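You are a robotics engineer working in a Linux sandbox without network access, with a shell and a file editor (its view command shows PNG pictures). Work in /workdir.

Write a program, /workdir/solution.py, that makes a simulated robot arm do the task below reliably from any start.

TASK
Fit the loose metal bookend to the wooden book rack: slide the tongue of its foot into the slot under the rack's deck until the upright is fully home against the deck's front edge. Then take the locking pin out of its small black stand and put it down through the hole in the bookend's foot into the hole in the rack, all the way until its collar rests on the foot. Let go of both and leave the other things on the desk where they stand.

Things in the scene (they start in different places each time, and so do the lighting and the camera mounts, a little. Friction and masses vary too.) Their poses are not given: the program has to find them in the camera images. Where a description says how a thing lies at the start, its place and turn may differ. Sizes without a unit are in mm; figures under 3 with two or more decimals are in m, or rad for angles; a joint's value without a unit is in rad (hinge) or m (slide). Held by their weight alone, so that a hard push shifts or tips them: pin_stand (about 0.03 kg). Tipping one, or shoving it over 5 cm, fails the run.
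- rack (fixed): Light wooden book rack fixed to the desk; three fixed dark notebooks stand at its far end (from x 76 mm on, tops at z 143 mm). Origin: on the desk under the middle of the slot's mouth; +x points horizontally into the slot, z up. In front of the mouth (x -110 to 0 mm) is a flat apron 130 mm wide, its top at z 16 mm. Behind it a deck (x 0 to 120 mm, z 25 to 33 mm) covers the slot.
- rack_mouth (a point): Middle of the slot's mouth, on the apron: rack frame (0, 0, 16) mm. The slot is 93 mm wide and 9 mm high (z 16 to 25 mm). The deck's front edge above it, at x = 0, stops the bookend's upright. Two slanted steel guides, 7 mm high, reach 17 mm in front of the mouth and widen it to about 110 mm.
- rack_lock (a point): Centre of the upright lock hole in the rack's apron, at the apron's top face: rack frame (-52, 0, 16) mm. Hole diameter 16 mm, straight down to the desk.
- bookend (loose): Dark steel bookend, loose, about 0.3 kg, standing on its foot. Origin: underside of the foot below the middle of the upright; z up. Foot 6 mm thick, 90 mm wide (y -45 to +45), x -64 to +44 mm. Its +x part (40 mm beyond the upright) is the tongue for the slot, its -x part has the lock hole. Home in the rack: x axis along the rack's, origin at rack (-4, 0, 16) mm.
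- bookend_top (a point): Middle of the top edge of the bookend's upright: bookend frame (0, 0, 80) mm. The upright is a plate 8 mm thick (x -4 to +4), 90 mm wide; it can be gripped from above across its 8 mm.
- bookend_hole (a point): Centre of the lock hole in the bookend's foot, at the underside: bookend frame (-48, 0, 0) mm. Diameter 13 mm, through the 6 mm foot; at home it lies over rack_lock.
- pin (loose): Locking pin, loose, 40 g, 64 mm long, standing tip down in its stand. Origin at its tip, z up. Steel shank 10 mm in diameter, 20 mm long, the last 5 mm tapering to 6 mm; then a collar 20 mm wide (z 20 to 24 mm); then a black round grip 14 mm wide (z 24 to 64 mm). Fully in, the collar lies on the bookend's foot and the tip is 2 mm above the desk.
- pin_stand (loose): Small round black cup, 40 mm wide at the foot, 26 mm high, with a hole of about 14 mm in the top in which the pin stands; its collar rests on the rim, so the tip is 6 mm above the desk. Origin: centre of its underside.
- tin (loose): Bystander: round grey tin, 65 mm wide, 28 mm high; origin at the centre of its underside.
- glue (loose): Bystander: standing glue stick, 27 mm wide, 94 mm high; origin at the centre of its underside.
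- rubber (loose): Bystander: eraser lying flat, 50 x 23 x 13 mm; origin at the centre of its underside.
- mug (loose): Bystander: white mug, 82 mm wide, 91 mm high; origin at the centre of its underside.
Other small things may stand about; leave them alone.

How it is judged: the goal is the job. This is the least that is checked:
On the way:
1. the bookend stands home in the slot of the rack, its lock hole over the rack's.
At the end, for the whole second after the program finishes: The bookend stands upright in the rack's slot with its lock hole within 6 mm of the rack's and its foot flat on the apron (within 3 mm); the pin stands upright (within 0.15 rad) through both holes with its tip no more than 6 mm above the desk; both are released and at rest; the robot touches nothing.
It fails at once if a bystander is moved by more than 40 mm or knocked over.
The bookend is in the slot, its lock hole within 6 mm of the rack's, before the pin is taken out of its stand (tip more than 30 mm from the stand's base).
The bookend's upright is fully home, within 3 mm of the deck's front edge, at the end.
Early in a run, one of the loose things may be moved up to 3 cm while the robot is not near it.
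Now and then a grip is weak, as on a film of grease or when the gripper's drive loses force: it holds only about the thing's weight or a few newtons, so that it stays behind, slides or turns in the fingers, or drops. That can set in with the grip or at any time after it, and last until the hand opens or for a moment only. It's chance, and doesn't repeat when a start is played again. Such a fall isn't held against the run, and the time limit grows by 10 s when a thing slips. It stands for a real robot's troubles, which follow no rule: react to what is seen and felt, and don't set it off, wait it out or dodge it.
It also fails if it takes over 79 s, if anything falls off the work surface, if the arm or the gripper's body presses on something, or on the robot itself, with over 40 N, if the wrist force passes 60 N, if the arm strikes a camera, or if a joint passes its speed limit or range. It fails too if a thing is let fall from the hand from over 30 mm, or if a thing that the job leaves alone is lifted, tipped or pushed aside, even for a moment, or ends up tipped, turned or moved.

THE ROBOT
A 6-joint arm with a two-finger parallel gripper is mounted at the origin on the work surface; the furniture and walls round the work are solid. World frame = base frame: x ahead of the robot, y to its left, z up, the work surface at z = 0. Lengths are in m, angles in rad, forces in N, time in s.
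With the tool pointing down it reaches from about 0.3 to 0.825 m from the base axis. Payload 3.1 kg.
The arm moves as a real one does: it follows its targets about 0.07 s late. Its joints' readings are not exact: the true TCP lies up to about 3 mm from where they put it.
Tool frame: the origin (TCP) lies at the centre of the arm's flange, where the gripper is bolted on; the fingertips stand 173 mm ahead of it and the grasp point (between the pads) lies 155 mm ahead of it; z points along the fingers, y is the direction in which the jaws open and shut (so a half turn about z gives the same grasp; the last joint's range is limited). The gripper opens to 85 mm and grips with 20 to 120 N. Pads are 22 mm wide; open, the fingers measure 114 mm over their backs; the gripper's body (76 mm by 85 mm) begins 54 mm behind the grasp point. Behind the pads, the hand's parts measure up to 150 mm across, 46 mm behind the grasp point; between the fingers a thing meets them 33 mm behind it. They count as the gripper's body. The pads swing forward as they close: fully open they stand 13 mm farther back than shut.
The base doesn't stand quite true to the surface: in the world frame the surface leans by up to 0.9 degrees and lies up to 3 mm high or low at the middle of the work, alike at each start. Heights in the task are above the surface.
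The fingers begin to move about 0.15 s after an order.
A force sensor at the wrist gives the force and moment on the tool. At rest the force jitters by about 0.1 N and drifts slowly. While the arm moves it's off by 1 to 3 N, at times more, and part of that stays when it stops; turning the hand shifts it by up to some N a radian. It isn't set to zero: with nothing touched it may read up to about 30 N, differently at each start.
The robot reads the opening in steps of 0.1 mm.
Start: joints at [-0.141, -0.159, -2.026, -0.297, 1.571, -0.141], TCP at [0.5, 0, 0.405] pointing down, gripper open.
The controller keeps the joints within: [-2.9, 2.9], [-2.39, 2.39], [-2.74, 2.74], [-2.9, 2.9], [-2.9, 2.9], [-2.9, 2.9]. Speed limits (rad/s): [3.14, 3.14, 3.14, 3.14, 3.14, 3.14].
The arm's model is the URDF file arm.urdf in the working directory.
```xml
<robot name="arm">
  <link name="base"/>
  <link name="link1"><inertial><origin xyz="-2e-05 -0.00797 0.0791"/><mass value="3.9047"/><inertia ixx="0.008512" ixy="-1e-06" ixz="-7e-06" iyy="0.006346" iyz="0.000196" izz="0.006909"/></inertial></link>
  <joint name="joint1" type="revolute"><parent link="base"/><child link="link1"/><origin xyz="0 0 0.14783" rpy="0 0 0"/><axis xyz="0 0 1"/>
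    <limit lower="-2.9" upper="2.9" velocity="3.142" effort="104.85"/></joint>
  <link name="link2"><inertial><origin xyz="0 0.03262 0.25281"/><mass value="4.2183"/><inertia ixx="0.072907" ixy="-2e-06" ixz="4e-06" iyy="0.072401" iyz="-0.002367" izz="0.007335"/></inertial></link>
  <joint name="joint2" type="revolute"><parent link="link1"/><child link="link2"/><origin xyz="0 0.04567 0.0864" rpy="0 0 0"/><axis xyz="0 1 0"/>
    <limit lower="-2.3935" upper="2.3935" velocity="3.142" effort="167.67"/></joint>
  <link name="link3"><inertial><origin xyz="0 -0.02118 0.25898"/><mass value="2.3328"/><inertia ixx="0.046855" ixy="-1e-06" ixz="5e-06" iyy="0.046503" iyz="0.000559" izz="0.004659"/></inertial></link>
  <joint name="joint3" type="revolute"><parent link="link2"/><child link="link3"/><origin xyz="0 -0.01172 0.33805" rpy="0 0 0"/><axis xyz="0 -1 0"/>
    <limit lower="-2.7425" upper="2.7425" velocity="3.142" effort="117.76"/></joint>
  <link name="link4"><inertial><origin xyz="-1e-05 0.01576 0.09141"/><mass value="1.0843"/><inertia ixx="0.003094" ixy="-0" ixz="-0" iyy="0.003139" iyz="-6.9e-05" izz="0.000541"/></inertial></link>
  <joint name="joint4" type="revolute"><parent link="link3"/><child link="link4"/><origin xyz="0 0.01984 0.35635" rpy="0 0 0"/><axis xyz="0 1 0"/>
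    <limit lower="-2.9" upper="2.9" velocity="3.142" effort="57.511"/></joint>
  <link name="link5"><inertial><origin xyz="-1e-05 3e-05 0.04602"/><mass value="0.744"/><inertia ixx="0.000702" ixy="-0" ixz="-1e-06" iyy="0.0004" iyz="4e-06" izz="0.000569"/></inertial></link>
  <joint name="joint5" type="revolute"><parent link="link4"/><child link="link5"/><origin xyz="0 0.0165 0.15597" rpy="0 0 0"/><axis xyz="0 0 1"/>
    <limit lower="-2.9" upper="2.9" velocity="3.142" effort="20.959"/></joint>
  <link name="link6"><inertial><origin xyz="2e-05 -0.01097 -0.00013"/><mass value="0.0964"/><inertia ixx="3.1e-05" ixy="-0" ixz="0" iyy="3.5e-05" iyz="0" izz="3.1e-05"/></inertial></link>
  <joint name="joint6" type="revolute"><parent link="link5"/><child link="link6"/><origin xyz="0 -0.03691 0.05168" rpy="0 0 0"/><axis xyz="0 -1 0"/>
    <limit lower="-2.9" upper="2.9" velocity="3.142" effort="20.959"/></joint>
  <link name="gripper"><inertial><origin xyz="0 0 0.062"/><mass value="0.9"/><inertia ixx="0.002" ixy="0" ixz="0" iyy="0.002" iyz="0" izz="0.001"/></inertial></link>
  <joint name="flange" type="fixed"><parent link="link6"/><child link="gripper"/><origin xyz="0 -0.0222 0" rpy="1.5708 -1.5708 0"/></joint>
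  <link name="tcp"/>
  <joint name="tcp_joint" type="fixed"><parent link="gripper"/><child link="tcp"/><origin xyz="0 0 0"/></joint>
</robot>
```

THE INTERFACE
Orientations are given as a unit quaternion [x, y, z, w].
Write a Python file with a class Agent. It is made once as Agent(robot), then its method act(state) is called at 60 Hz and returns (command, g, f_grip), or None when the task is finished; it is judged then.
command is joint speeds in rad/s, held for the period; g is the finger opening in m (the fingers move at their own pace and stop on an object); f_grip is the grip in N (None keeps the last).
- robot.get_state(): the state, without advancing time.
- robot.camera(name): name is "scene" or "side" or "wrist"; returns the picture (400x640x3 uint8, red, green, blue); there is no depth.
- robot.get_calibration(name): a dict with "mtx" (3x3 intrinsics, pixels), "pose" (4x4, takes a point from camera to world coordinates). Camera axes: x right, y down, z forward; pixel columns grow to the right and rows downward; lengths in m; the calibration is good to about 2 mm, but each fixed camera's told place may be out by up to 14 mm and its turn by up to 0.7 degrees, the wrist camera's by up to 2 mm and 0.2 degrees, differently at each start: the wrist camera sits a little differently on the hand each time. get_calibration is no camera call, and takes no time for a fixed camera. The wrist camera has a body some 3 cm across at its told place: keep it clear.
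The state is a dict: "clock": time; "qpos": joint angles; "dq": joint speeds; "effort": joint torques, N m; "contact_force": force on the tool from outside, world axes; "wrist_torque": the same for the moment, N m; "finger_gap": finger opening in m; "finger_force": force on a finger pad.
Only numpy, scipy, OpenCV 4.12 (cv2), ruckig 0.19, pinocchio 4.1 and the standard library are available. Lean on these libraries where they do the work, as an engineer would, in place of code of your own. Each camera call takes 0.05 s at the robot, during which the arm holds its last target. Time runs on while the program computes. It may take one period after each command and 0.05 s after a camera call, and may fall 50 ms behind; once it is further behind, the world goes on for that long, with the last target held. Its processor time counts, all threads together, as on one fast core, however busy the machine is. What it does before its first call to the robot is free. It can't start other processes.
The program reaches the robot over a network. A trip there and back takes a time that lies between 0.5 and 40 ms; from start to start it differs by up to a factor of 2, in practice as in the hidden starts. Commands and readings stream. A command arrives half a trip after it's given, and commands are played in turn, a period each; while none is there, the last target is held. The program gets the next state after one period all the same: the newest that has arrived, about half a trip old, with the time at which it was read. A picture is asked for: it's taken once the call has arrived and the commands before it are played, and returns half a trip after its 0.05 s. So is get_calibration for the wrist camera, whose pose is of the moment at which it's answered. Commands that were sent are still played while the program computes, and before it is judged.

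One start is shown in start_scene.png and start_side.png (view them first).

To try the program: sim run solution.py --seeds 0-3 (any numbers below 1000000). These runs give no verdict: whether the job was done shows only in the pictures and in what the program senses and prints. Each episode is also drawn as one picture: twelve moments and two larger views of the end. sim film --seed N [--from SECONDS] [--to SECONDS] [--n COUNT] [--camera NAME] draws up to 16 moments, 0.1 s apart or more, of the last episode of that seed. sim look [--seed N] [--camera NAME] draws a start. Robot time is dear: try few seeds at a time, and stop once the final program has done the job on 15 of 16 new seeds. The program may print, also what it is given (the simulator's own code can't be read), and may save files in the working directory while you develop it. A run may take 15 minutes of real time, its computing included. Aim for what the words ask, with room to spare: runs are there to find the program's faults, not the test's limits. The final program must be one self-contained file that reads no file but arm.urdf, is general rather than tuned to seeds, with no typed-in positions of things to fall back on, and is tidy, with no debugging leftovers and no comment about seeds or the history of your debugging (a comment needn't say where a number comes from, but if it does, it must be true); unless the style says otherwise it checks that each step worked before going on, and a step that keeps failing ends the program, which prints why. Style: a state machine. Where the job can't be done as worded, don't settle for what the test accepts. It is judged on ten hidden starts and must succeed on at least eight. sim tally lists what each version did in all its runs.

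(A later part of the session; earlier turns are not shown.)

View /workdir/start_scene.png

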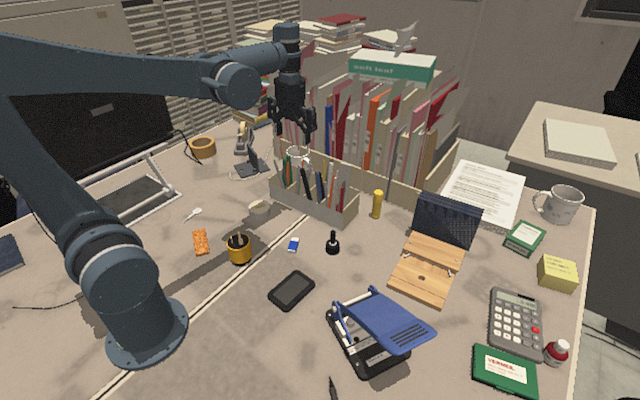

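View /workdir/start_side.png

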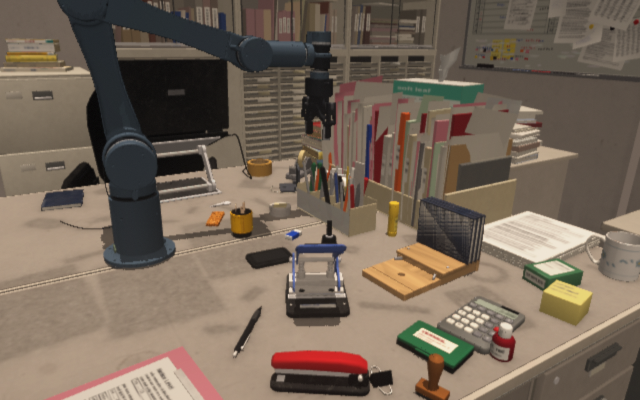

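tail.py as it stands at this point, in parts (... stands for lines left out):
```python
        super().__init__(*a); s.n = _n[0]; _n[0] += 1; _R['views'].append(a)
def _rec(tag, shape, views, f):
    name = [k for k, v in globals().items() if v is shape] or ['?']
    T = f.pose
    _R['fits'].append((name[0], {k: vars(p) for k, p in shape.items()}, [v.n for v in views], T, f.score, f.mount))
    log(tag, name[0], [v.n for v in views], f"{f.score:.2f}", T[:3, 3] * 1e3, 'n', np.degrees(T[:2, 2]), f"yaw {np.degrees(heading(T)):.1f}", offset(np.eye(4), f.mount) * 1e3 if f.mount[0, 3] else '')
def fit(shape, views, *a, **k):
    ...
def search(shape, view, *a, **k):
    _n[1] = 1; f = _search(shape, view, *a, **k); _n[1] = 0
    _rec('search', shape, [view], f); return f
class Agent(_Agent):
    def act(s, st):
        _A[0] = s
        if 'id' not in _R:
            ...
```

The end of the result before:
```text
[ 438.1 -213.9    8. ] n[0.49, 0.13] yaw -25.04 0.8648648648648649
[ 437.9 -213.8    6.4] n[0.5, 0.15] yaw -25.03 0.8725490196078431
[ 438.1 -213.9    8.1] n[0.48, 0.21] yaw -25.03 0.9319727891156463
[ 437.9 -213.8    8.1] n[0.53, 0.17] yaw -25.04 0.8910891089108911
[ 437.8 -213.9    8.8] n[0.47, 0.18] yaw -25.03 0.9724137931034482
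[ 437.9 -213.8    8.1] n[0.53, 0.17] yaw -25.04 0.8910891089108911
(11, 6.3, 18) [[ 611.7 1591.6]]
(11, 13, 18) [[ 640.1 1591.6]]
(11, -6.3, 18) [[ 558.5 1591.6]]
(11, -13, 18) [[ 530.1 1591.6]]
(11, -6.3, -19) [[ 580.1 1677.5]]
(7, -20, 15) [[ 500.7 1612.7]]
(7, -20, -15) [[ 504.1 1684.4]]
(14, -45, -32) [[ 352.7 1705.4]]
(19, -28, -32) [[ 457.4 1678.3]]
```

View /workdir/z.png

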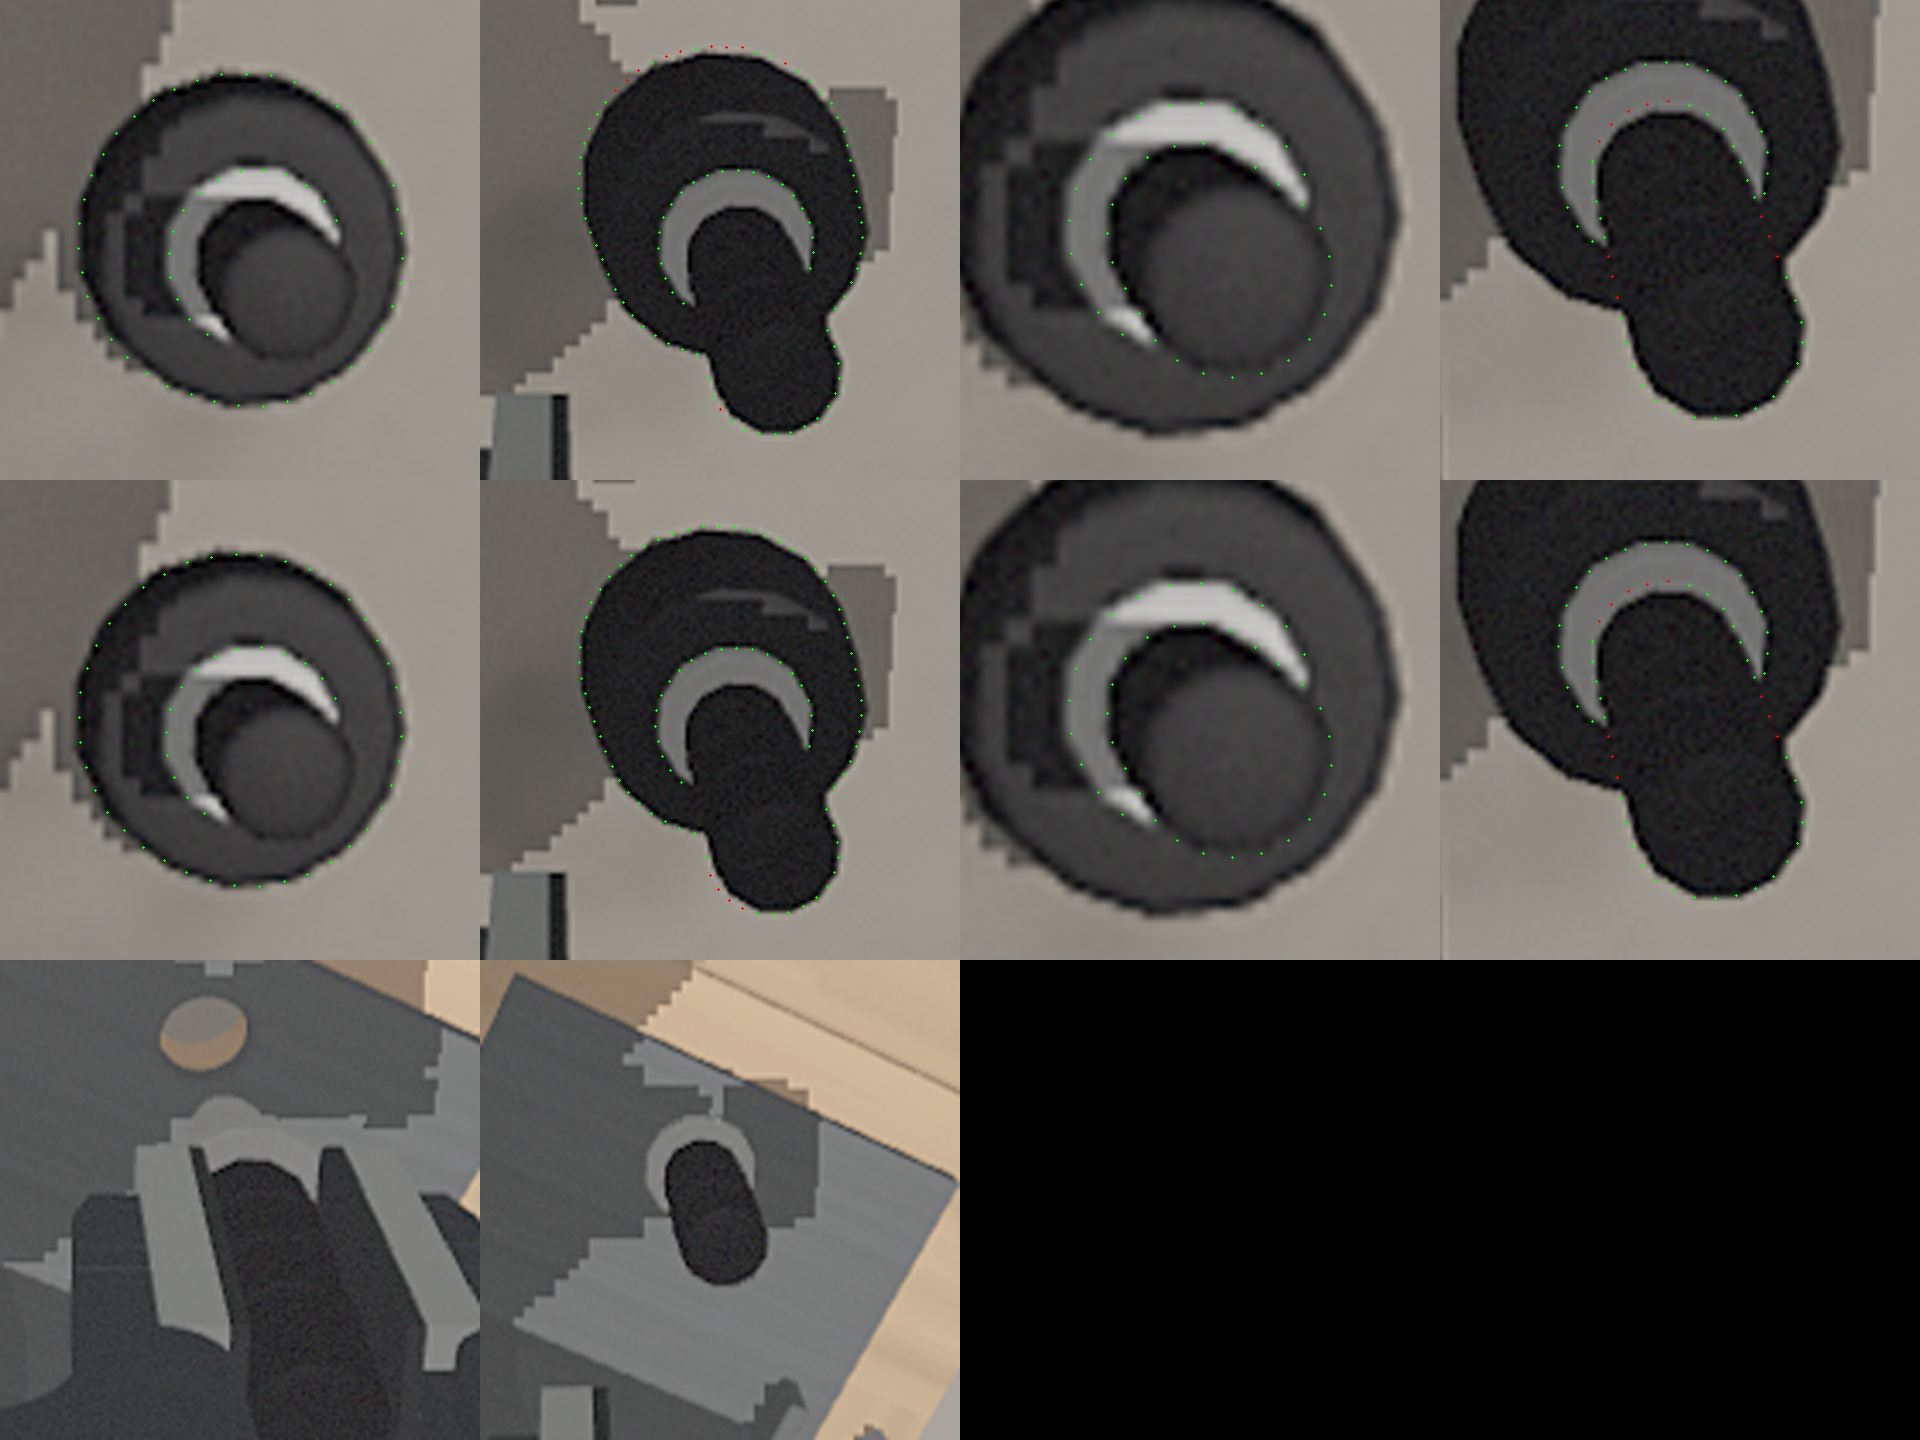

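```bash
cd /workdir; python - <<'E'
s=open('solution.py').read()
def rep(a,b):
    global s
    assert s.count(a)==1,(a,s.count(a));s=s.replace(a,b)
def span(a,b,new):
    global s
    i=s.index(a);j=s.index(b,i) if b else len(s);s=s[:i]+new+s[j:]
span('PIN_IN_STAND = {','# ---------------------------------------------------------------- vision','''BOOKEND_IN_SLOT = {
    **BOOKEND,
    "foot": Part(box(-64, 4, -45, 45, 0, 6), "steel", ("upright", "deck")),
    "upright": Part(np.vstack([box(-4, 4, -45, 45, 17, 77), box(-1, 1, -45, 45, 17, 80)]), "steel", ("foot",)),
    "deck": Part(box(4, 44, -70, 70, 9, 17)),
}
PIN = {
    "grip": Part(rings((14, 24), (14, 62), (10, 64)), "black"),
    "collar": Part(rings((20, 20), (20, 24)), "shiny", ("grip", "shank")),
    "shank": Part(rings((6, 0), (10, 5), (10, 20)), "shiny", ("grip", "collar")),
}
PIN_IN_HOLE = {"grip": PIN["grip"], "collar": Part(PIN["collar"].points, "bright", ("grip",))}
PIN_IN_STAND = {
    "grip": Part(PIN["grip"].points, "black", ("stand",)),
    "collar": PIN_IN_HOLE["collar"],
    "stand": Part(rings((39.5, -6), (34, 20)), "black", ("grip",)),
}

''')
span('        self.mtx, self.camera, self.hand','    def project','''        self.mtx, self.camera, self.hand = calibration["mtx"], calibration["pose"], hand
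        red, green, blue = cv2.split(image.astype(np.float32) + 6)
        warmth = cv2.GaussianBlur(np.log(red / blue), (0, 0), 0.8)
        warmth -= np.median(warmth[np.abs(warmth - 0.15) < 0.2])
        bright = 8 * (np.sqrt(cv2.GaussianBlur(green, (0, 0), 0.8) / np.median(green)) - 1)
        steel = np.clip(-warmth / 0.07, -8, 4)
        self.cues = {"wood": np.clip(warmth / 0.2, 0, 2.5), "steel": steel,
                     "black": -bright, "bright": bright, "shiny": bright + steel}
        self.free = np.ones(image.shape[:2], np.uint8)      # where the fingers do not block the view
        inner, tip = gap / MM / 2, fingertip(gap) / MM
        finger = (box(-12, 12, inner, inner + 8, tip - 38, tip), box(-8, 8, inner, inner + 15, -45, tip),
                  box(-17, 17, inner, inner + 45, -65, tip - 48))
        for side, piece in product((1, -1), finger):
            corners = self.project(apply(hand, piece * (1, side, 1)))
            cv2.fillConvexPoly(self.free, cv2.convexHull(corners.astype(np.int32)), 0)

''')
rep('''    to the edge (inf if there is none, nan if the place can't be seen).''','''    to the edge (inf if there is none, nan if the place can't be seen), and whether its part is black.''')
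rep("rows = []","rows = [np.empty((0, 9))]")
rep("normals, distance])","normals, distance, np.full(len(points), cue == \"black\")])")
span('class Fit:','def fit(','''class Fit:
    shape: dict
    pose: np.ndarray
    score: float          # share of the outline that lies on edges; black and other parts count equally
    mount: np.ndarray     # correction to the camera's place on the hand


# Uncertainties of a guessed pose: shift along, and turn about, the world's axes.
ON_DESK = (0.05, 0.05, 0.004, 0.01, 0.01, 0.5)
ANYHOW = (0.05, 0.05, 0.02, 0.2, 0.2, 0.5)
IN_HAND = (0.004, 0.004, 0.006, 0.06, 0.06, 0.02)
IN_PLACE = (0.004, 0.004, 0.002, 0.01, 0.01, 0.02)
LYING = (0.02, 0.02, 0.01, 0.04, 0.04, 0.3)


''')
rep('''    """Move a shape from `guess` until its outline lies on the edges in all views.

    `spread` is the uncertainty of the guess, in shift along and turn about the world's axes.
    """''','''    """Move a shape from `guess`, uncertain by `spread`, until its outline lies on the edges in all views."""''')
span('    distance = np.concatenate([match_edges','def search','''    m = np.vstack([match_edges(shape, T, view, mount, 2) for view in views])
    groups = [m[m[:, 8] == black, 7] for black in np.unique(m[:, 8])]
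    shares = [np.sum(np.abs(d) < 1.5) / max(np.sum(~np.isnan(d)), 0.6 * d.size) for d in groups]
    return Fit(shape, T, sum(shares) / max(len(shares), 1), mount)


def best_of(fits):
    return max((f for f in fits if f), key=lambda f: f.score, default=None)


''')
span('    fits = [fit(shape, [view], T, spread)','# ---------------------------------------------------------------- arm','''    return best_of(fit(shape, [view], T, spread, (12, 8, 5, 3, 2)) for _, T in candidates[:tries])


def search_fallen_pin(view, tries=6):
    """Find the pin lying on its side: a black bar with a shiny end in a plan view of the desk."""
    step, size, height = 1.5 * MM, 400, 12 * MM
    corner = view.on_plane(view.mtx[:2, 2], height) - np.array([1, 1, 0]) * step * size / 2
    to_world = np.array([[step, 0, corner[0]], [0, step, corner[1]], [0, 0, height], [0, 0, 1]])
    black, shiny = (cv2.warpPerspective(view.cues[cue] * view.free, view.mtx @ inv(view.camera)[:3] @ to_world,
                                        (size, size), flags=cv2.WARP_INVERSE_MAP | cv2.INTER_LINEAR)
                    for cue in ("black", "shiny"))
    y, x = np.mgrid[-28:29, -28:29] * step / MM

    def contrast(plan, inside, outside):
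        return cv2.filter2D(plan, -1, (inside / inside.sum() - outside / outside.sum()).astype(np.float32))

    candidates = []
    for yaw in ALL_ROUND:
        along, across = 32 + x * np.cos(yaw) + y * np.sin(yaw), np.abs(y * np.cos(yaw) - x * np.sin(yaw))
        grip, shank = (np.abs(along - 44) < 20) & (across < 7), (np.abs(along - 13) < 11) & (across < 5)
        merit = (contrast(black, grip, (np.abs(along - 44) < 27) & (across < 12) & ~grip).clip(0, None)
                 * contrast(shiny, shank, (np.abs(along - 7) < 12) & (across < 10) & ~shank).clip(0, 2.5))
        _, most, _, at = cv2.minMaxLoc(merit)
        middle = pose((to_world @ [*at, 1])[:3], (0, 0, yaw))
        candidates.append((most, middle @ pose(turn=(0, PIN_LYING_PITCH, 0)) @ pose((0, 0, -32 * MM))))
    candidates.sort(key=lambda c: -c[0])
    return best_of(fit(PIN, [view], T, LYING, (6, 4, 2)) for _, T in candidates[:tries])


''')
rep("UP = np.array([0.0, 0.0, 1.0])\n","UP = np.array([0.0, 0.0, 1.0])\nALL_ROUND = np.arange(24) * np.pi / 12\n")
rep("PIN_IN_HOLE = {","PIN_LYING_PITCH = np.pi / 2 + np.arctan(3 / 40)      # resting on its collar and the end of its grip\nPIN_IN_HOLE = {")
rep('''(0, 45, -55, 24), (0, -45, -55, 24),
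                            (*self.camera / MM, 22)]''','''(*self.camera / MM, 22),
                            (0, 45, -80, 22), (0, -45, -80, 22), (0, 38, -45, 20), (0, -38, -45, 20)]''')
rep('''# The desk's tall fixed furniture, as boxes to keep out of.''','''# The desk and its tall fixed furniture, as boxes to keep out of.''')
rep('''    PEN_TRAY,
''','''    box(-500, 1000, -700, 700, -50, 0),
    PEN_TRAY,
''')
span('HOME = pose((-4',None,'''HOME = pose((-4 * MM, 0, 16 * MM))           # bookend in the rack's frame
ENTRY = pose((-63 * MM, 0, 16 * MM))         # the same, with its tongue just short of the guides
PIN_HOME = pose((-48 * MM, 0, -14 * MM))     # pin in the bookend's frame
UPRIGHT_THICKNESS, PIN_THICKNESS = 8 * MM, 14 * MM
CARRY_HEIGHT = 110 * MM                      # of the bookend's foot, to pass over small things
STANDING = [pose(turn=(0, 0, yaw)) for yaw in ALL_ROUND]
GOOD_FIT = 0.7
MAX_ATTEMPTS = 6


class StepFailed(Exception):
    pass


def trusted(found, complaint):
    if not found or found.score < GOOD_FIT:
        raise StepFailed(complaint)
    return found.pose


def spot_rack(view):
    return search(RACK, view, view.cues["wood"] > 1.3, STANDING, ON_DESK)


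def spot_standing_pin(view):
    return best_of(search(PIN_IN_STAND, view, view.cues["black"] > level, [pose((0, 0, 6 * MM))], ON_DESK, 2)
                   for level in (2.3, 3.0, 3.7))


def log(*a): pass


class Agent:
    """Each state is a generator that yields a joint target a tick and returns the next state."""

    def __init__(self, robot):
        self.robot = robot
        self.arm = Arm()
        self.state = None
        self.target = START_JOINTS.copy()
        self.opening, self.grip = 85 * MM, 60.0
        self.forces = deque(maxlen=8)
        self.force_zero = np.zeros(3)
        self.reference = self.arm.hand(self.target)   # where the hand should be
        self.trim = np.zeros(6)                       # added to the reference to get it there
        self.mount = np.eye(4)
        self.overviews = {}                           # pictures from the lookouts, by place
        self.rack = self.bookend = self.pin = None    # poses as last measured
        self.held = None                              # pose of the held thing in the hand
        self.last_held_at = None                      # where the thing being fitted was last in the fingers
        self.attempts = Counter()
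        self.machine = self.run()

    def act(self, state):
        self.state = state
        self.forces.append(state["contact_force"])
        if self.gripping():
            self.last_held_at = self.hand()[:2, 3]
        target = next(self.machine, None)
        if target is None:
            return None
        speeds = np.clip((target - self.target) / DT, -2.6, 2.6)
        self.target = self.target + speeds * DT
        return speeds, self.opening, self.grip

    def run(self):
        """Run the states. After a failure, go back to the latest state that finds a thing."""
        self.arm.camera = (inv(self.hand()) @ self.robot.get_calibration("wrist")["pose"])[:3, 3]
        step = restart = self.find_rack
        while step:
            self.attempts[step] += 1
            if self.attempts[step] > MAX_ATTEMPTS:
                print(f"Giving up: {step.__name__} was tried {MAX_ATTEMPTS} times, for the reasons above.")
                return
            if step in (self.find_bookend, self.find_pin):
                restart = step
            log("STEP", step.__name__)
            try:
                if step == self.back_away:
                    yield from step()
                    step = restart
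                else:
                    step = yield from step()
            except StepFailed as failure:
                self.report(f"{step.__name__} failed: {failure}")
                step = self.back_away
        print("Done: the bookend is home and the pin is in.")

    def report(self, trouble):
        print(f"{self.state['clock']:.1f} s: {trouble}")

    # ------------------------------------------------------------ states: rack and bookend

    def find_rack(self):
        """Measure the rack from three sides, which also shows how the camera sits on the hand."""
        rough = (yield from self.scan(spot_rack, "rack")).pose
        views = []
        for yaw in (0.0, -1.4, -2.8):
            hands = (rough @ pose((-0.04, 0, 0.20)) @ pointing_down(yaw + less) for less in (0, 0.3, 0.6, 1.2))
            views.append((yield from self.look_from(hands)))
        found = fit(RACK, views, rough, ON_DESK, fit_mount=True)
        self.rack, self.mount = trusted(found, "the close views of the rack disagree"), found.mount
        self.arm.obstacles["rack"] = self.rack, [box(76, 120, -75, 75, 0, 143), box(-110, 120, -70, 70, 0, 25)]
        return self.find_bookend

    def find_bookend(self):
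        self.bookend = (yield from self.scan(self.spot_bookend, "bookend")).pose
        return self.pick_bookend

    def pick_bookend(self):
        """Close in on the bookend, measuring it twice on the way, and grip its upright."""
        self.opening = 45 * MM
        yield from self.travel(backed_off(self.bookend @ self.bookend_grasp(), 0.14))
        self.bookend = trusted(self.spot_bookend((yield from self.look())), "the bookend is not where it was seen")
        grasp = self.bookend_grasp()
        yield from self.travel(backed_off(self.bookend @ grasp, 0.06), 0.25)
        view = yield from self.look()
        found = best_of(fit(shape, [view], self.bookend, ANYHOW) for shape in (BOOKEND, BOOKEND_IN_SLOT))
        self.bookend = trusted(found, "the bookend has moved")
        self.opening = 32 * MM
        yield from self.approach(self.bookend @ grasp)
        yield from self.close_on(self.bookend, UPRIGHT_THICKNESS, 90.0)
        x, y, z = (inv(self.rack @ HOME) @ self.bookend)[:3, 3]
        under_deck = -43 * MM < x < 5 * MM and abs(y) < 15 * MM and abs(z) < 5 * MM
        return self.push_bookend if under_deck else self.carry_bookend

    def carry_bookend(self):
        """Take it round the near side of the pen tray to above the apron."""
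        lifted = nudged(self.reference, UP * max(CARRY_HEIGHT - self.bookend[2, 3], 0.05))
        yield from self.glide(nudged(self.reference, UP * 0.02), 0.06)
        yield from self.move([lifted], 0.2)
        yield from self.measure_held_bookend()
        entry = self.rack @ ENTRY @ inv(self.held)
        over = nudged(entry, UP * (CARRY_HEIGHT - ENTRY[2, 3]))
        turn = offset(lifted, over)[3:]
        corners = [(PEN_TRAY[-1, 1] + 0.07, 0.3), (PEN_TRAY[0, 1] - 0.04, 0.8)]
        lane = [nudged(lifted, (PEN_TRAY[0, 0] - 0.12 - lifted[0, 3], y - lifted[1, 3], 0), share * turn)
                for y, share in corners if over[1, 3] < y < lifted[1, 3] + 0.05]
        yield from self.move(lane + [over, nudged(entry, UP * 0.045)], 0.4)
        return self.lower_bookend

    def lower_bookend(self):
        """Line it up with the slot and feel for the apron."""
        yield from self.measure_held_bookend()
        entry = self.rack @ ENTRY @ inv(self.held)
        yield from self.approach(nudged(entry, UP * 5 * MM))
        yield from self.tare()
        touched = yield from self.glide(nudged(entry, -UP * 7 * MM), 0.01, stop_at=3.5)
        if not touched or not self.gripping():
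            raise StepFailed("the apron was not felt")
        yield from self.glide(nudged(self.reference, UP * 0.6 * MM), 0.01)
        return self.push_bookend

    def push_bookend(self):
        """Push along the apron until the upright meets the deck."""
        def way_left():
            return -(inv(self.rack @ HOME) @ self.hand() @ self.held)[0, 3]

        near, beyond = (nudged(self.reference, self.rack[:3, 0] * max(way_left() + more, 0))
                        for more in (-5 * MM, 7 * MM))
        if not (yield from self.glide(near, 0.03, stop_at=15, give=True)):
            yield from self.glide(beyond, 0.012, stop_at=10, give=True)
        log("pushed to", way_left() / MM)
        if way_left() > 6 * MM:
            self.report(f"the bookend stuck {way_left() / MM:.0f} mm short of home")
            return self.withdraw_bookend
        yield from self.release()
        return self.check_bookend

    def withdraw_bookend(self):
        way = (inv(self.rack @ ENTRY) @ self.hand() @ self.held)[0, 3]
        if (yield from self.glide(nudged(self.reference, -self.rack[:3, 0] * way), 0.04, give=True)):
            raise StepFailed("the bookend is wedged in the slot")
        yield from self.glide(nudged(self.reference, UP * 0.015), 0.06)
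        return self.lower_bookend

    def check_bookend(self):
        self.bookend = self.bookend_at_home([(yield from self.look())])
        if self.bookend is None:
            raise StepFailed("the bookend is not seen at home")
        self.arm.obstacles["bookend"] = self.bookend, [box(-4, 4, -45, 45, 0, 80)]
        self.last_held_at = None
        return self.find_pin if self.pin is None else self.check_pin

    # ------------------------------------------------------------ states: pin

    def find_pin(self):
        found = yield from self.scan(self.spot_pin, "pin")
        self.pin = found.pose
        if found.shape is PIN_IN_HOLE:
            return self.check_pin
        return self.pick_pin if found.shape is PIN_IN_STAND else self.pick_fallen_pin

    def pick_pin(self):
        """Measure the pin from straight above and from close by, and grip it from above."""
        def upright(T):
            return nudged(self.rack, T[:3, 3] - self.rack[:3, 3])

        def best_grasp():
            grasps = (pose((0, 0, 48 * MM)) @ pointing_down(yaw) for yaw in (-3.1, -2.9, -2.7, -2.5, 0, -2.2))
            return first_clear(grasps, lambda grasp: self.arm.room(
                [self.pin @ grasp, backed_off(self.bookend @ PIN_HOME @ grasp, 0.03)]))

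        self.pin, self.opening = upright(self.pin), 45 * MM
        above = yield from self.look_from(self.pin @ best_grasp() @ pose((x, 0, -0.16)) for x in (-0.04, 0))
        self.pin = upright(trusted(spot_standing_pin(above), "the pin is not where it was seen"))
        grasp = best_grasp()
        yield from self.travel(backed_off(self.pin @ grasp, 0.055), 0.25)
        found = fit(PIN_IN_STAND, [above, (yield from self.look())], self.pin, ON_DESK)
        self.pin = upright(trusted(found, "the pin has moved"))
        self.opening = 34 * MM
        yield from self.approach(self.pin @ grasp)
        yield from self.close_on(self.pin, PIN_THICKNESS, 50.0)
        yield from self.glide(backed_off(self.reference, 0.025), 0.06)
        return self.carry_pin

    def pick_fallen_pin(self):
        """Grip the lying pin with the hand aslant, so that a quarter turn stands it up."""
        middle = apply(self.pin, (0, 0, 32 * MM))
        views = []
        for x, height in ((-0.05, 0.19), (0.02, 0.14)):
            yaws = heading(self.reference) + np.array([0, 0.8, -0.8, 1.6, -1.6])
            views.append((yield from self.look_from(pose(middle) @ pointing_down(yaw) @ pose((x, 0, -height - more))
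                                                    for more, yaw in product((0, 0.05), yaws))))
        self.pin = trusted(fit(PIN, views, self.pin, LYING), "the fallen pin is not where it was seen")
        self.pin = self.pin @ pose(turn=(0, 0, np.arctan2(self.pin[2, 1], self.pin[2, 0])))    # its x axis up

        def grasp(slant, side):
            """The pin's axis crosses the pads near their lower front corner."""
            return (pose((0, 0, 46 * MM), (0, slant, 0)) @ pointing_down() @ pose((6 * MM, 0, -13 * MM))
                    @ pose(turn=(0, 0, side)))

        def room(option):
            slant, side, spin = option
            hands = [T @ grasp(slant, side) for T in (self.pin, self.bookend @ PIN_HOME @ pose(turn=(0, 0, spin)))]
            return self.arm.room(hands + [nudged(hand, UP * 0.1) for hand in hands])

        spins = np.radians([-135, -120, -150, -105, 120, 135, 105])
        slant, side, spin = first_clear(product(np.radians([45, 55, 35]), (0, np.pi), spins), room)
        log("fallen", np.degrees([slant, side, spin]), room((slant, side, spin)))
        hand = self.pin @ grasp(slant, side)
        self.opening = 32 * MM
        yield from self.travel(nudged(hand, UP * 0.12))
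        yield from self.move([nudged(hand, UP * 0.04)], 0.25)
        yield from self.approach(nudged(hand, UP * 7 * MM))
        yield from self.tare()
        yield from self.glide(nudged(hand, -UP * 4 * MM), 0.012, stop_at=3.5)
        yield from self.approach(nudged(self.reference, UP * 2.2 * MM))
        yield from self.close_on(self.pin @ pose(turn=(0, 0, -spin)), PIN_THICKNESS, 50.0)
        yield from self.glide(nudged(self.reference, UP * 0.02), 0.06)
        yield from self.move([nudged(self.reference, UP * 0.13)], 0.25)
        return self.carry_pin

    def carry_pin(self):
        seated = self.bookend @ PIN_HOME @ inv(self.held)
        height = max(self.reference[2, 3], 0.125)
        lifted, over = (nudged(T, UP * (height - T[2, 3])) for T in (self.reference, seated))
        yield from self.move([lifted], 0.25)
        self.require_grip("pin")
        yield from self.travel(over, 0.3)
        return self.insert_pin

    def insert_pin(self):
        """Lower the pin into the hole. After a miss, aim a little along the pads, where the jaws don't centre it."""
        view = yield from self.look()
        self.require_grip("pin")
        seen = self.bookend_at_home([view])
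        home = (self.bookend if seen is None else seen) @ PIN_HOME
        up = self.rack[:3, 2]
        for aside in np.array([0, 4, -4, 8, -8]) * MM:
            seated = home @ inv(self.held_pin(view))
            seated = nudged(seated, aside * np.cross(seated[:3, 1], up))
            yield from self.approach(nudged(seated, up * 27 * MM))
            yield from self.tare()
            yield from self.glide(nudged(seated, -up * 5 * MM), 0.018, stop_at=6, give=True)
            view = yield from self.look()
            height = (inv(home) @ view.hand @ self.held_pin(view))[2, 3]
            log("pin at", (inv(home) @ view.hand @ self.held)[:3, 3] / MM, height / MM)
            if height < 10 * MM or not self.gripping():
                yield from self.release()
                return self.check_pin
            self.report(f"the pin stopped {height / MM:.0f} mm high")
            yield from self.glide(nudged(self.reference, up * (27 * MM - height)), 0.06)
        return self.insert_pin

    def check_pin(self):
        """See from two sides that the pin is fully in and the bookend still home."""
        home = self.bookend @ PIN_HOME
        views = []
        for x in (0, -0.06):
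            yaws = heading(self.reference) + np.array([0, 0.5, -0.5, 1.5, -1.5])
            views.append((yield from self.look_from(pose(home[:3, 3]) @ pointing_down(yaw) @ pose((x, 0, -0.16))
                                                    for yaw in yaws)))
        self.pin = trusted(fit(PIN_IN_HOLE, views, home, IN_HAND, (6, 3, 2)), "the pin is not seen in the hole")
        error = offset(home, self.pin)
        log("seat error", error / MM)
        if norm(error[:2]) > 5 * MM or error[2] > 3.5 * MM or norm(error[3:5]) > 0.12:
            raise StepFailed("the pin is not fully in")
        if self.bookend_at_home(views) is None:
            self.report("the bookend has crept back from the deck")
            del self.arm.obstacles["bookend"]
            return self.pick_bookend
        return None

    def back_away(self):
        """After a failure: put down what is still held, get clear, and forget the old pictures."""
        self.overviews = {}
        if self.gripping():
            yield from self.tare()
            drop = (self.reference @ self.held)[2, 3]
            yield from self.glide(nudged(self.reference, -UP * drop), 0.04, stop_at=6)
        if self.held is not None or self.hand()[2, 3] < 0.12:
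            yield from self.release()

    # ------------------------------------------------------------ sensing

    def hand(self):
        return self.arm.hand(self.state["qpos"])

    def gripping(self):
        return self.held is not None and self.state["finger_gap"] > 4 * MM

    def require_grip(self, name):
        if not self.gripping():
            raise StepFailed(f"the {name} slipped out of the fingers")

    def tare(self):
        yield from self.wait(0.14)
        self.force_zero = np.mean(self.forces, 0)

    def look(self):
        """A wrist picture, taken once the arm is still."""
        yield from self.wait(0.15)
        yield from self.wait(0.5, until=lambda: np.abs(self.state["dq"]).max() < 0.015)
        image, calibration = self.robot.camera("wrist"), self.robot.get_calibration("wrist")
        self.state = self.robot.get_state()
        calibration = {**calibration, "pose": calibration["pose"] @ self.mount}
        return View(image, calibration, self.hand(), self.state["finger_gap"])

    def look_from(self, hands):
        yield from self.travel(first_clear(hands, lambda hand: self.arm.room([hand])))
        return (yield from self.look())

    def scan(self, spot, name):
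        """Go through the lookouts, nearest first to where the thing was lost, until `spot` finds it."""
        lookouts = [(*place, 0.0) for place in LOOKOUTS]
        if self.last_held_at is not None:
            lookouts.sort(key=lambda place: norm(place[:2] - self.last_held_at))
            lookouts.insert(0, (*self.last_held_at, 0.26, heading(self.reference)))
        for place in lookouts:
            hand = pose(place[:3]) @ pointing_down(place[3])
            if self.arm.room([hand]) < MARGIN / 2:
                continue
            if place not in self.overviews:
                self.opening = 85 * MM
                self.overviews[place] = yield from self.look_from([hand])
            found = spot(self.overviews[place])
            if found and found.score >= GOOD_FIT:
                return found
        raise StepFailed(f"the {name} is nowhere to be seen")

    def spot_bookend(self, view):
        loose = search(BOOKEND, view, view.cues["steel"] > 1, STANDING, ANYHOW)
        if self.last_held_at is None:
            return loose
        in_slot = (self.rack @ HOME @ pose((-short * MM, 0, 0)) for short in (0, 10, 20, 30))
        return best_of([loose, *(fit(BOOKEND_IN_SLOT, [view], T, IN_PLACE) for T in in_slot)])

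    def spot_pin(self, view):
        standing = spot_standing_pin(view)
        if not self.attempts[self.carry_pin]:
            return standing
        in_hole = fit(PIN_IN_HOLE, [view], self.bookend @ PIN_HOME, IN_PLACE, (4, 2))
        return best_of([standing, in_hole, search_fallen_pin(view)])

    def bookend_grasp(self):
        """A grip on the upright from above, with the hand leaning if furniture is in the way."""
        def room(grasp):
            hand = self.bookend @ grasp
            return self.arm.room([hand, backed_off(hand, 0.14), nudged(hand, UP * CARRY_HEIGHT),
                                  self.rack @ ENTRY @ grasp])

        options = product((0, 0.1, -0.1, 0.2, -0.2), (-1, 1), (0, 0.2, -0.2, 0.4, -0.4))
        return first_clear((pose((0, 0, 62 * MM), (lean, 0, 0)) @ pose(turn=(0, askew, 0))
                            @ pointing_down(side * np.pi / 2) for askew, side, lean in options), room)

    def bookend_at_home(self, views):
        """The bookend's pose if the views show it home in the slot, or else None."""
        found = fit(BOOKEND_IN_SLOT, views, self.rack @ HOME, IN_PLACE)
        x, y, z = (inv(self.rack @ HOME) @ found.pose)[:3, 3]
        log("home error", np.array([x, y, z]) / MM)
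        return found.pose if found.score >= 0.6 and x > -2 * MM and norm([x, y, z]) < 5 * MM else None

    def measure_held_bookend(self):
        """See how it sits in the fingers, in case it has slid or swung."""
        view = yield from self.look()
        self.require_grip("bookend")
        expected = view.hand @ self.held
        found = fit(BOOKEND, [view], expected, IN_HAND)
        if found.score < 0.85:
            guesses = (nudged(view.hand @ pose(turn=(0, swing, 0)) @ self.held, -UP * sag * MM)
                       for swing, sag in product((0, 0.15, -0.15), (0, 12, 24)))
            found = best_of(fit(BOOKEND, [view], T, IN_HAND, (16, 10, 5, 3, 2)) for T in guesses)
        log("held", offset(expected, found.pose) / MM)
        self.held = inv(view.hand) @ trusted(found, "the bookend is not seen in the fingers")

    def held_pin(self, view):
        """The pin's pose in the hand, slid along its axis to where its black grip is seen to meet the collar."""
        pin = view.hand @ self.held
        facing = (inv(pin) @ view.camera)[:2, 3]
        along = np.arange(52, -16, -0.5) * MM
        line = np.c_[np.tile(facing / norm(facing) * PIN_THICKNESS / 2, (along.size, 1)), along]
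        bright = sample(view.cues["bright"], view.project(apply(pin, line))[None])[0]
        rise = bright[4:] - bright[:-4]
        edges, _ = find_peaks(rise, height=max(0.7, rise.max() / 2))
        slid = along[edges[0] + 2] - 24 * MM if edges.size else 0.0
        log("slid", slid / MM, rise.max())
        return self.held @ pose((0, 0, slid if abs(slid) > 3 * MM else 0))

    # ------------------------------------------------------------ moving

    def wait(self, seconds, until=lambda: False):
        for _ in range(round(seconds / DT)):
            if until():
                return
            yield self.target

    def play(self, path, speed):
        """Run along a joint path, rounding its corners."""
        places = np.array([self.arm.hand(q)[:3, 3] for q in path])
        times = np.maximum(norm(np.diff(places, axis=0), axis=1) / speed,
                           np.abs(np.diff(path, axis=0) / JOINT_SPEEDS).max(1))
        times = np.r_[0, np.cumsum(times)]
        shares = np.pad(profile(times[-1], 1, 4), 5, "edge")
        targets = np.array([np.interp(shares * times[-1], times, joint) for joint in path.T]).T
        yield from uniform_filter1d(targets, 11, axis=0, mode="nearest")
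        self.reference, self.trim = self.arm.hand(path[-1]), np.zeros(6)

    def move(self, hands, speed):
        path = self.arm.line(self.target, hands)
        if path is None:
            raise StepFailed("the way is out of the arm's range")
        yield from self.play(path, speed)

    def travel(self, goal, speed=0.5):
        """Take the hand to a pose: straight if there is room, or else by a detour."""
        here = self.arm.hand(self.target)
        routes = [[goal]]
        for rise in (0.08, 0.2):
            up, down = backed_off(here, rise), backed_off(goal, rise)
            routes += [[down, goal], [up, goal], [up, down, goal]]
        paths = (self.arm.line(self.target, route) for route in routes)
        tightest_end = min(MARGIN, self.arm.clearance(self.target), self.arm.clearance(self.arm.solve(goal)))
        path = first_clear((p for p in paths if p is not None), lambda p: min(map(self.arm.clearance, p[1:])),
                           0.8 * tightest_end)
        yield from self.play(path, speed)

    def glide(self, goal, speed, stop_at=20.0, give=False):
        """A slow, exact, straight move. Returns True if a force of `stop_at` against it ends it early.

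        With `give`, the hand yields to forces across its way.
        """
        start, way = self.reference, offset(self.reference, goal)
        direction = way[:3] / max(norm(way[:3]), 1e-6)
        recent = deque([start] * LAG_TICKS, maxlen=LAG_TICKS)
        shares = profile(max(norm(way[:3]), 0.1 * norm(way[3:])), speed, 0.5)
        for share in np.r_[shares, np.ones(LAG_TICKS)]:
            hand = self.hand()
            force = np.mean(list(self.forces)[-3:], 0) - self.force_zero
            across = force - direction * (force @ direction)
            if -force @ direction > stop_at or norm(across) > 30:
                self.reference = nudged(self.reference, direction * (direction @ offset(self.reference, hand)[:3]))
                log("contact", force)
                yield self.trimmed_target()
                return True
            self.trim += TRIM_GAIN * DT * offset(hand, recent[0])
            if give:
                self.trim[:3] += GIVE_RATE * DT * (across - np.clip(across, -GIVE_FROM, GIVE_FROM))
            self.reference = nudged(start, share * way[:3], share * way[3:])
            recent.append(self.reference)
            yield self.trimmed_target()
        return False

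    def trimmed_target(self):
        return self.arm.follow(nudged(self.reference, self.trim[:3], self.trim[3:]), self.target, 2)

    def approach(self, goal):
        """Glide to a pose in free space and settle there."""
        self.force_zero = np.mean(self.forces, 0)
        if (yield from self.glide(goal, 0.08, stop_at=12)):
            raise StepFailed("the hand met something on its way")
        for _ in range(5):
            if norm(offset(self.hand(), goal)[:3]) < 0.5 * MM:
                break
            yield from self.glide(goal, 0.08)
        log("approached", offset(self.hand(), goal) / MM)

    def close_on(self, thing, thickness, grip):
        self.opening, self.grip = 0.0, grip
        yield from self.wait(1.5, until=lambda: self.state["finger_gap"] < thickness + 2 * MM)
        yield from self.wait(0.25)
        log("closed", self.state["finger_gap"], self.state["finger_force"], self.forces[-1] - self.force_zero)
        if abs(self.state["finger_gap"] - thickness) > 3.5 * MM:
            raise StepFailed("the fingers did not close on it")
        self.held = inv(self.hand()) @ thing

    def release(self):
        """Open the fingers and draw the hand back."""
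        yield from self.wait(0.1)
        self.held, self.opening = None, 34 * MM
        yield from self.wait(1.0, until=lambda: self.state["finger_gap"] > 30 * MM)
        yield from self.move([backed_off(self.reference, 0.11)], 0.25)
''')
rep("def first_clear(options, room):","def first_clear(options, room, margin=MARGIN):")
rep("if left >= MARGIN:","if left >= margin:")
rep("import least_squares\n","import least_squares\nfrom scipy.signal import find_peaks\n")
rep('''moved to here
''','''moved to here
JOINT_SPEEDS = np.array([1.2, 1.2, 1.4, 1.6, 1.6, 2.2])
LAG_TICKS = 7                             # by which the readings follow the targets
TRIM_GAIN = 2.5                           # 1/s, works off the error that joint friction leaves
GIVE_FROM, GIVE_RATE = 5.0, 1.5 * MM      # N, and m/s for each N beyond that
''')
open('solution.py','w').write(s)
t=open('tail.py').read()
t=t.replace("    T = f.pose\n","    if f is None: return log(tag, name[0], None)\n    T = f.pose\n")
t=t.replace("class Agent(_Agent):\n",'''_sfp = search_fallen_pin
def search_fallen_pin(view):
    _n[1] = 1; f = _sfp(view); _n[1] = 0
    _rec('fallen', PIN, [view], f); return f
class Agent(_Agent):
    def play(s, path, speed):
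        c = min(map(s.arm.clearance, path))
        if c < .02: log('clearance', c * 1e3)
        yield from super().play(path, speed)
    def bookend_grasp(s):
        g = super().bookend_grasp()
        if g[2, 2] > -.999 or g[1, 0] > 0: log('grasp', g[:3, 2].round(2).tolist(), g[1, 0])
        return g
''')
open('tail.py','w').write(t)
E
./go.sh 7; cat last.txt
```

```text
seed 7: ran (40.45 s, 0.88 s of it while the program computed)
  peaks (forces smoothed over 0.04 s; joint_speed as a share of its limit): {'wrist_N': 16.29, 'joint_speed': 0.7}
  printed:
    ID 940186
    [0.00] STEP find_rack
    [1.42] search RACK [0] 1.00 [ 542.9 -437.9    0.4] n [0.2 0.1] yaw -16.9 
    [5.49] fit RACK [1, 2, 3] 0.99 [ 545.  -438.9    0.1] n [0.7 0.2] yaw -17.2 [ 1.5 -1.2 -0.4  1.3  1.1 -0.1]
    [5.49] STEP find_bookend
    [5.49] search BOOKEND [0] 0.47 [ 184.6 -415.7   -1.5] n [3.4 7.9] yaw -37.6 
    [7.94] search BOOKEND [4] 0.97 [441.2 385.1  -8.8] n [0.7 1.7] yaw 29.5 
    [7.94] STEP pick_bookend
    [7.94] grasp [-0.1, 0.39, -0.92] -0.9211
    [9.53] search BOOKEND [5] 0.98 [441.9 387.2  -6.4] n [0.5 1.2] yaw 29.5 
    [9.53] grasp [-0.1, 0.39, -0.92] -0.9211
    [10.76] fit BOOKEND [6] 0.97 [443.3 386.4  -6. ] n [0.5 0.9] yaw 29.4 
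    [10.76] fit BOOKEND_IN_SLOT [6] 0.95 [442.6 386.6  -6.8] n [0.8 0.7] yaw 29.3 
    [12.61] approached [-1.   1.1 -0.2 -0.3 -0.2  2.6]
    [13.19] closed 0.006912 90.29 [0.5 0.2 8.9]
    [13.19] STEP carry_bookend
    [15.07] fit BOOKEND [7] 0.91 [437.8 385.7 109.6] n [4.6 3.4] yaw 31.4 
    [15.07] held [ -1.   -0.1   2.9 -27.5  67.8  30.6]
    [15.07] clearance 16.21
    [17.85] STEP lower_bookend
    [18.07] fit BOOKEND [8] 0.92 [ 483.9 -422.6   63.7] n [0.7 0.4] yaw -17.3 
    [18.07] held [-0.  -0.1  0.2 -1.6  1.   1.1]
    [19.54] approached [ 0.2  0.2 -0.2 -0.3  0.2  0.8]
    [20.26] contact [0.3 0.6 3.7]
    [20.54] STEP push_bookend
    [23.36] contact [-9.6  5.3  5.6]
    [23.38] pushed to -1.07
    [23.81] clearance 13.53
    [24.76] STEP check_bookend
    [24.98] fit BOOKEND_IN_SLOT [9] 1.00 [ 540.9 -437.6   16.4] n [0.9 0.2] yaw -17.0 
    [24.98] home error [-0.4 -0.1  0.2]
    [24.98] STEP find_pin
    [24.98] search PIN_IN_STAND [0] 0.92 [ 465.8 -254.1    5.8] n [0.1 0. ] yaw -6.7 
    [24.98] search PIN_IN_STAND [0] 0.92 [ 465.8 -254.     5.7] n [0.1 0. ] yaw -7.2 
    [24.98] search PIN_IN_STAND [0] 0.24 [523.6 -13.2   5.9] n [-0. -0.] yaw -2.3 
    [24.98] STEP pick_pin
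    [26.82] search PIN_IN_STAND [10] 1.00 [ 469.5 -256.1    6.2] n [-0.1  0.1] yaw -5.2 
    [26.82] search PIN_IN_STAND [10] 1.00 [ 469.5 -256.     6.1] n [-0.1  0.1] yaw -4.5 
    [26.82] search PIN_IN_STAND [10] 1.00 [ 469.5 -256.     6.1] n [-0.1  0.1] yaw -4.4 
    [28.13] fit PIN_IN_STAND [10, 11] 0.84 [ 470.6 -255.2    5.8] n [0.3 0.5] yaw -10.3 
    [29.65] approached [ 0.1 -0.3 -0.2 -0.7 -0.2 -0.8]
    [30.20] closed 0.01267 48.92 [-0.2  0.1  1.1]
    [30.95] STEP carry_pin
    [30.95] clearance 19.64
    [32.72] STEP insert_pin
    [32.94] fit BOOKEND_IN_SLOT [12] 0.90 [ 541.3 -438.7   16.8] n [0.8 0.3] yaw -16.9 
    [32.94] home error [ 0.2 -1.1  0.7]
    [32.94] slid 1 2.7297559
    [34.19] approached [ 0.2 -0.3 -0.3 -0.7 -0.   0. ]
    [36.08] contact [-0.8  0.8  6.4]
    [36.32] slid 1 2.5873969
    [36.32] pin at [ 1.3 -1.2  0.2] 0.1581
    [36.72] clearance 19.07
    [37.67] STEP check_pin
    [39.15] fit PIN_IN_HOLE [14, 15] 0.97 [ 495.7 -426.     2.7] n [-0.1  0.1] yaw -17.0 
    [39.15] seat error [  0.9  -2.4  -0.3   1.9 -18.4  -0.4]
    [39.15] fit BOOKEND_IN_SLOT [14, 15] 0.88 [ 540.9 -439.    16.6] n [1.2 0.4] yaw -17.0 
    [39.15] home error [-0.1 -1.4  0.5]
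    Done: the bookend is home and the pin is in.
seed 7 drawn, picture: /workdir/pics/film_8_7.png
1 run
```

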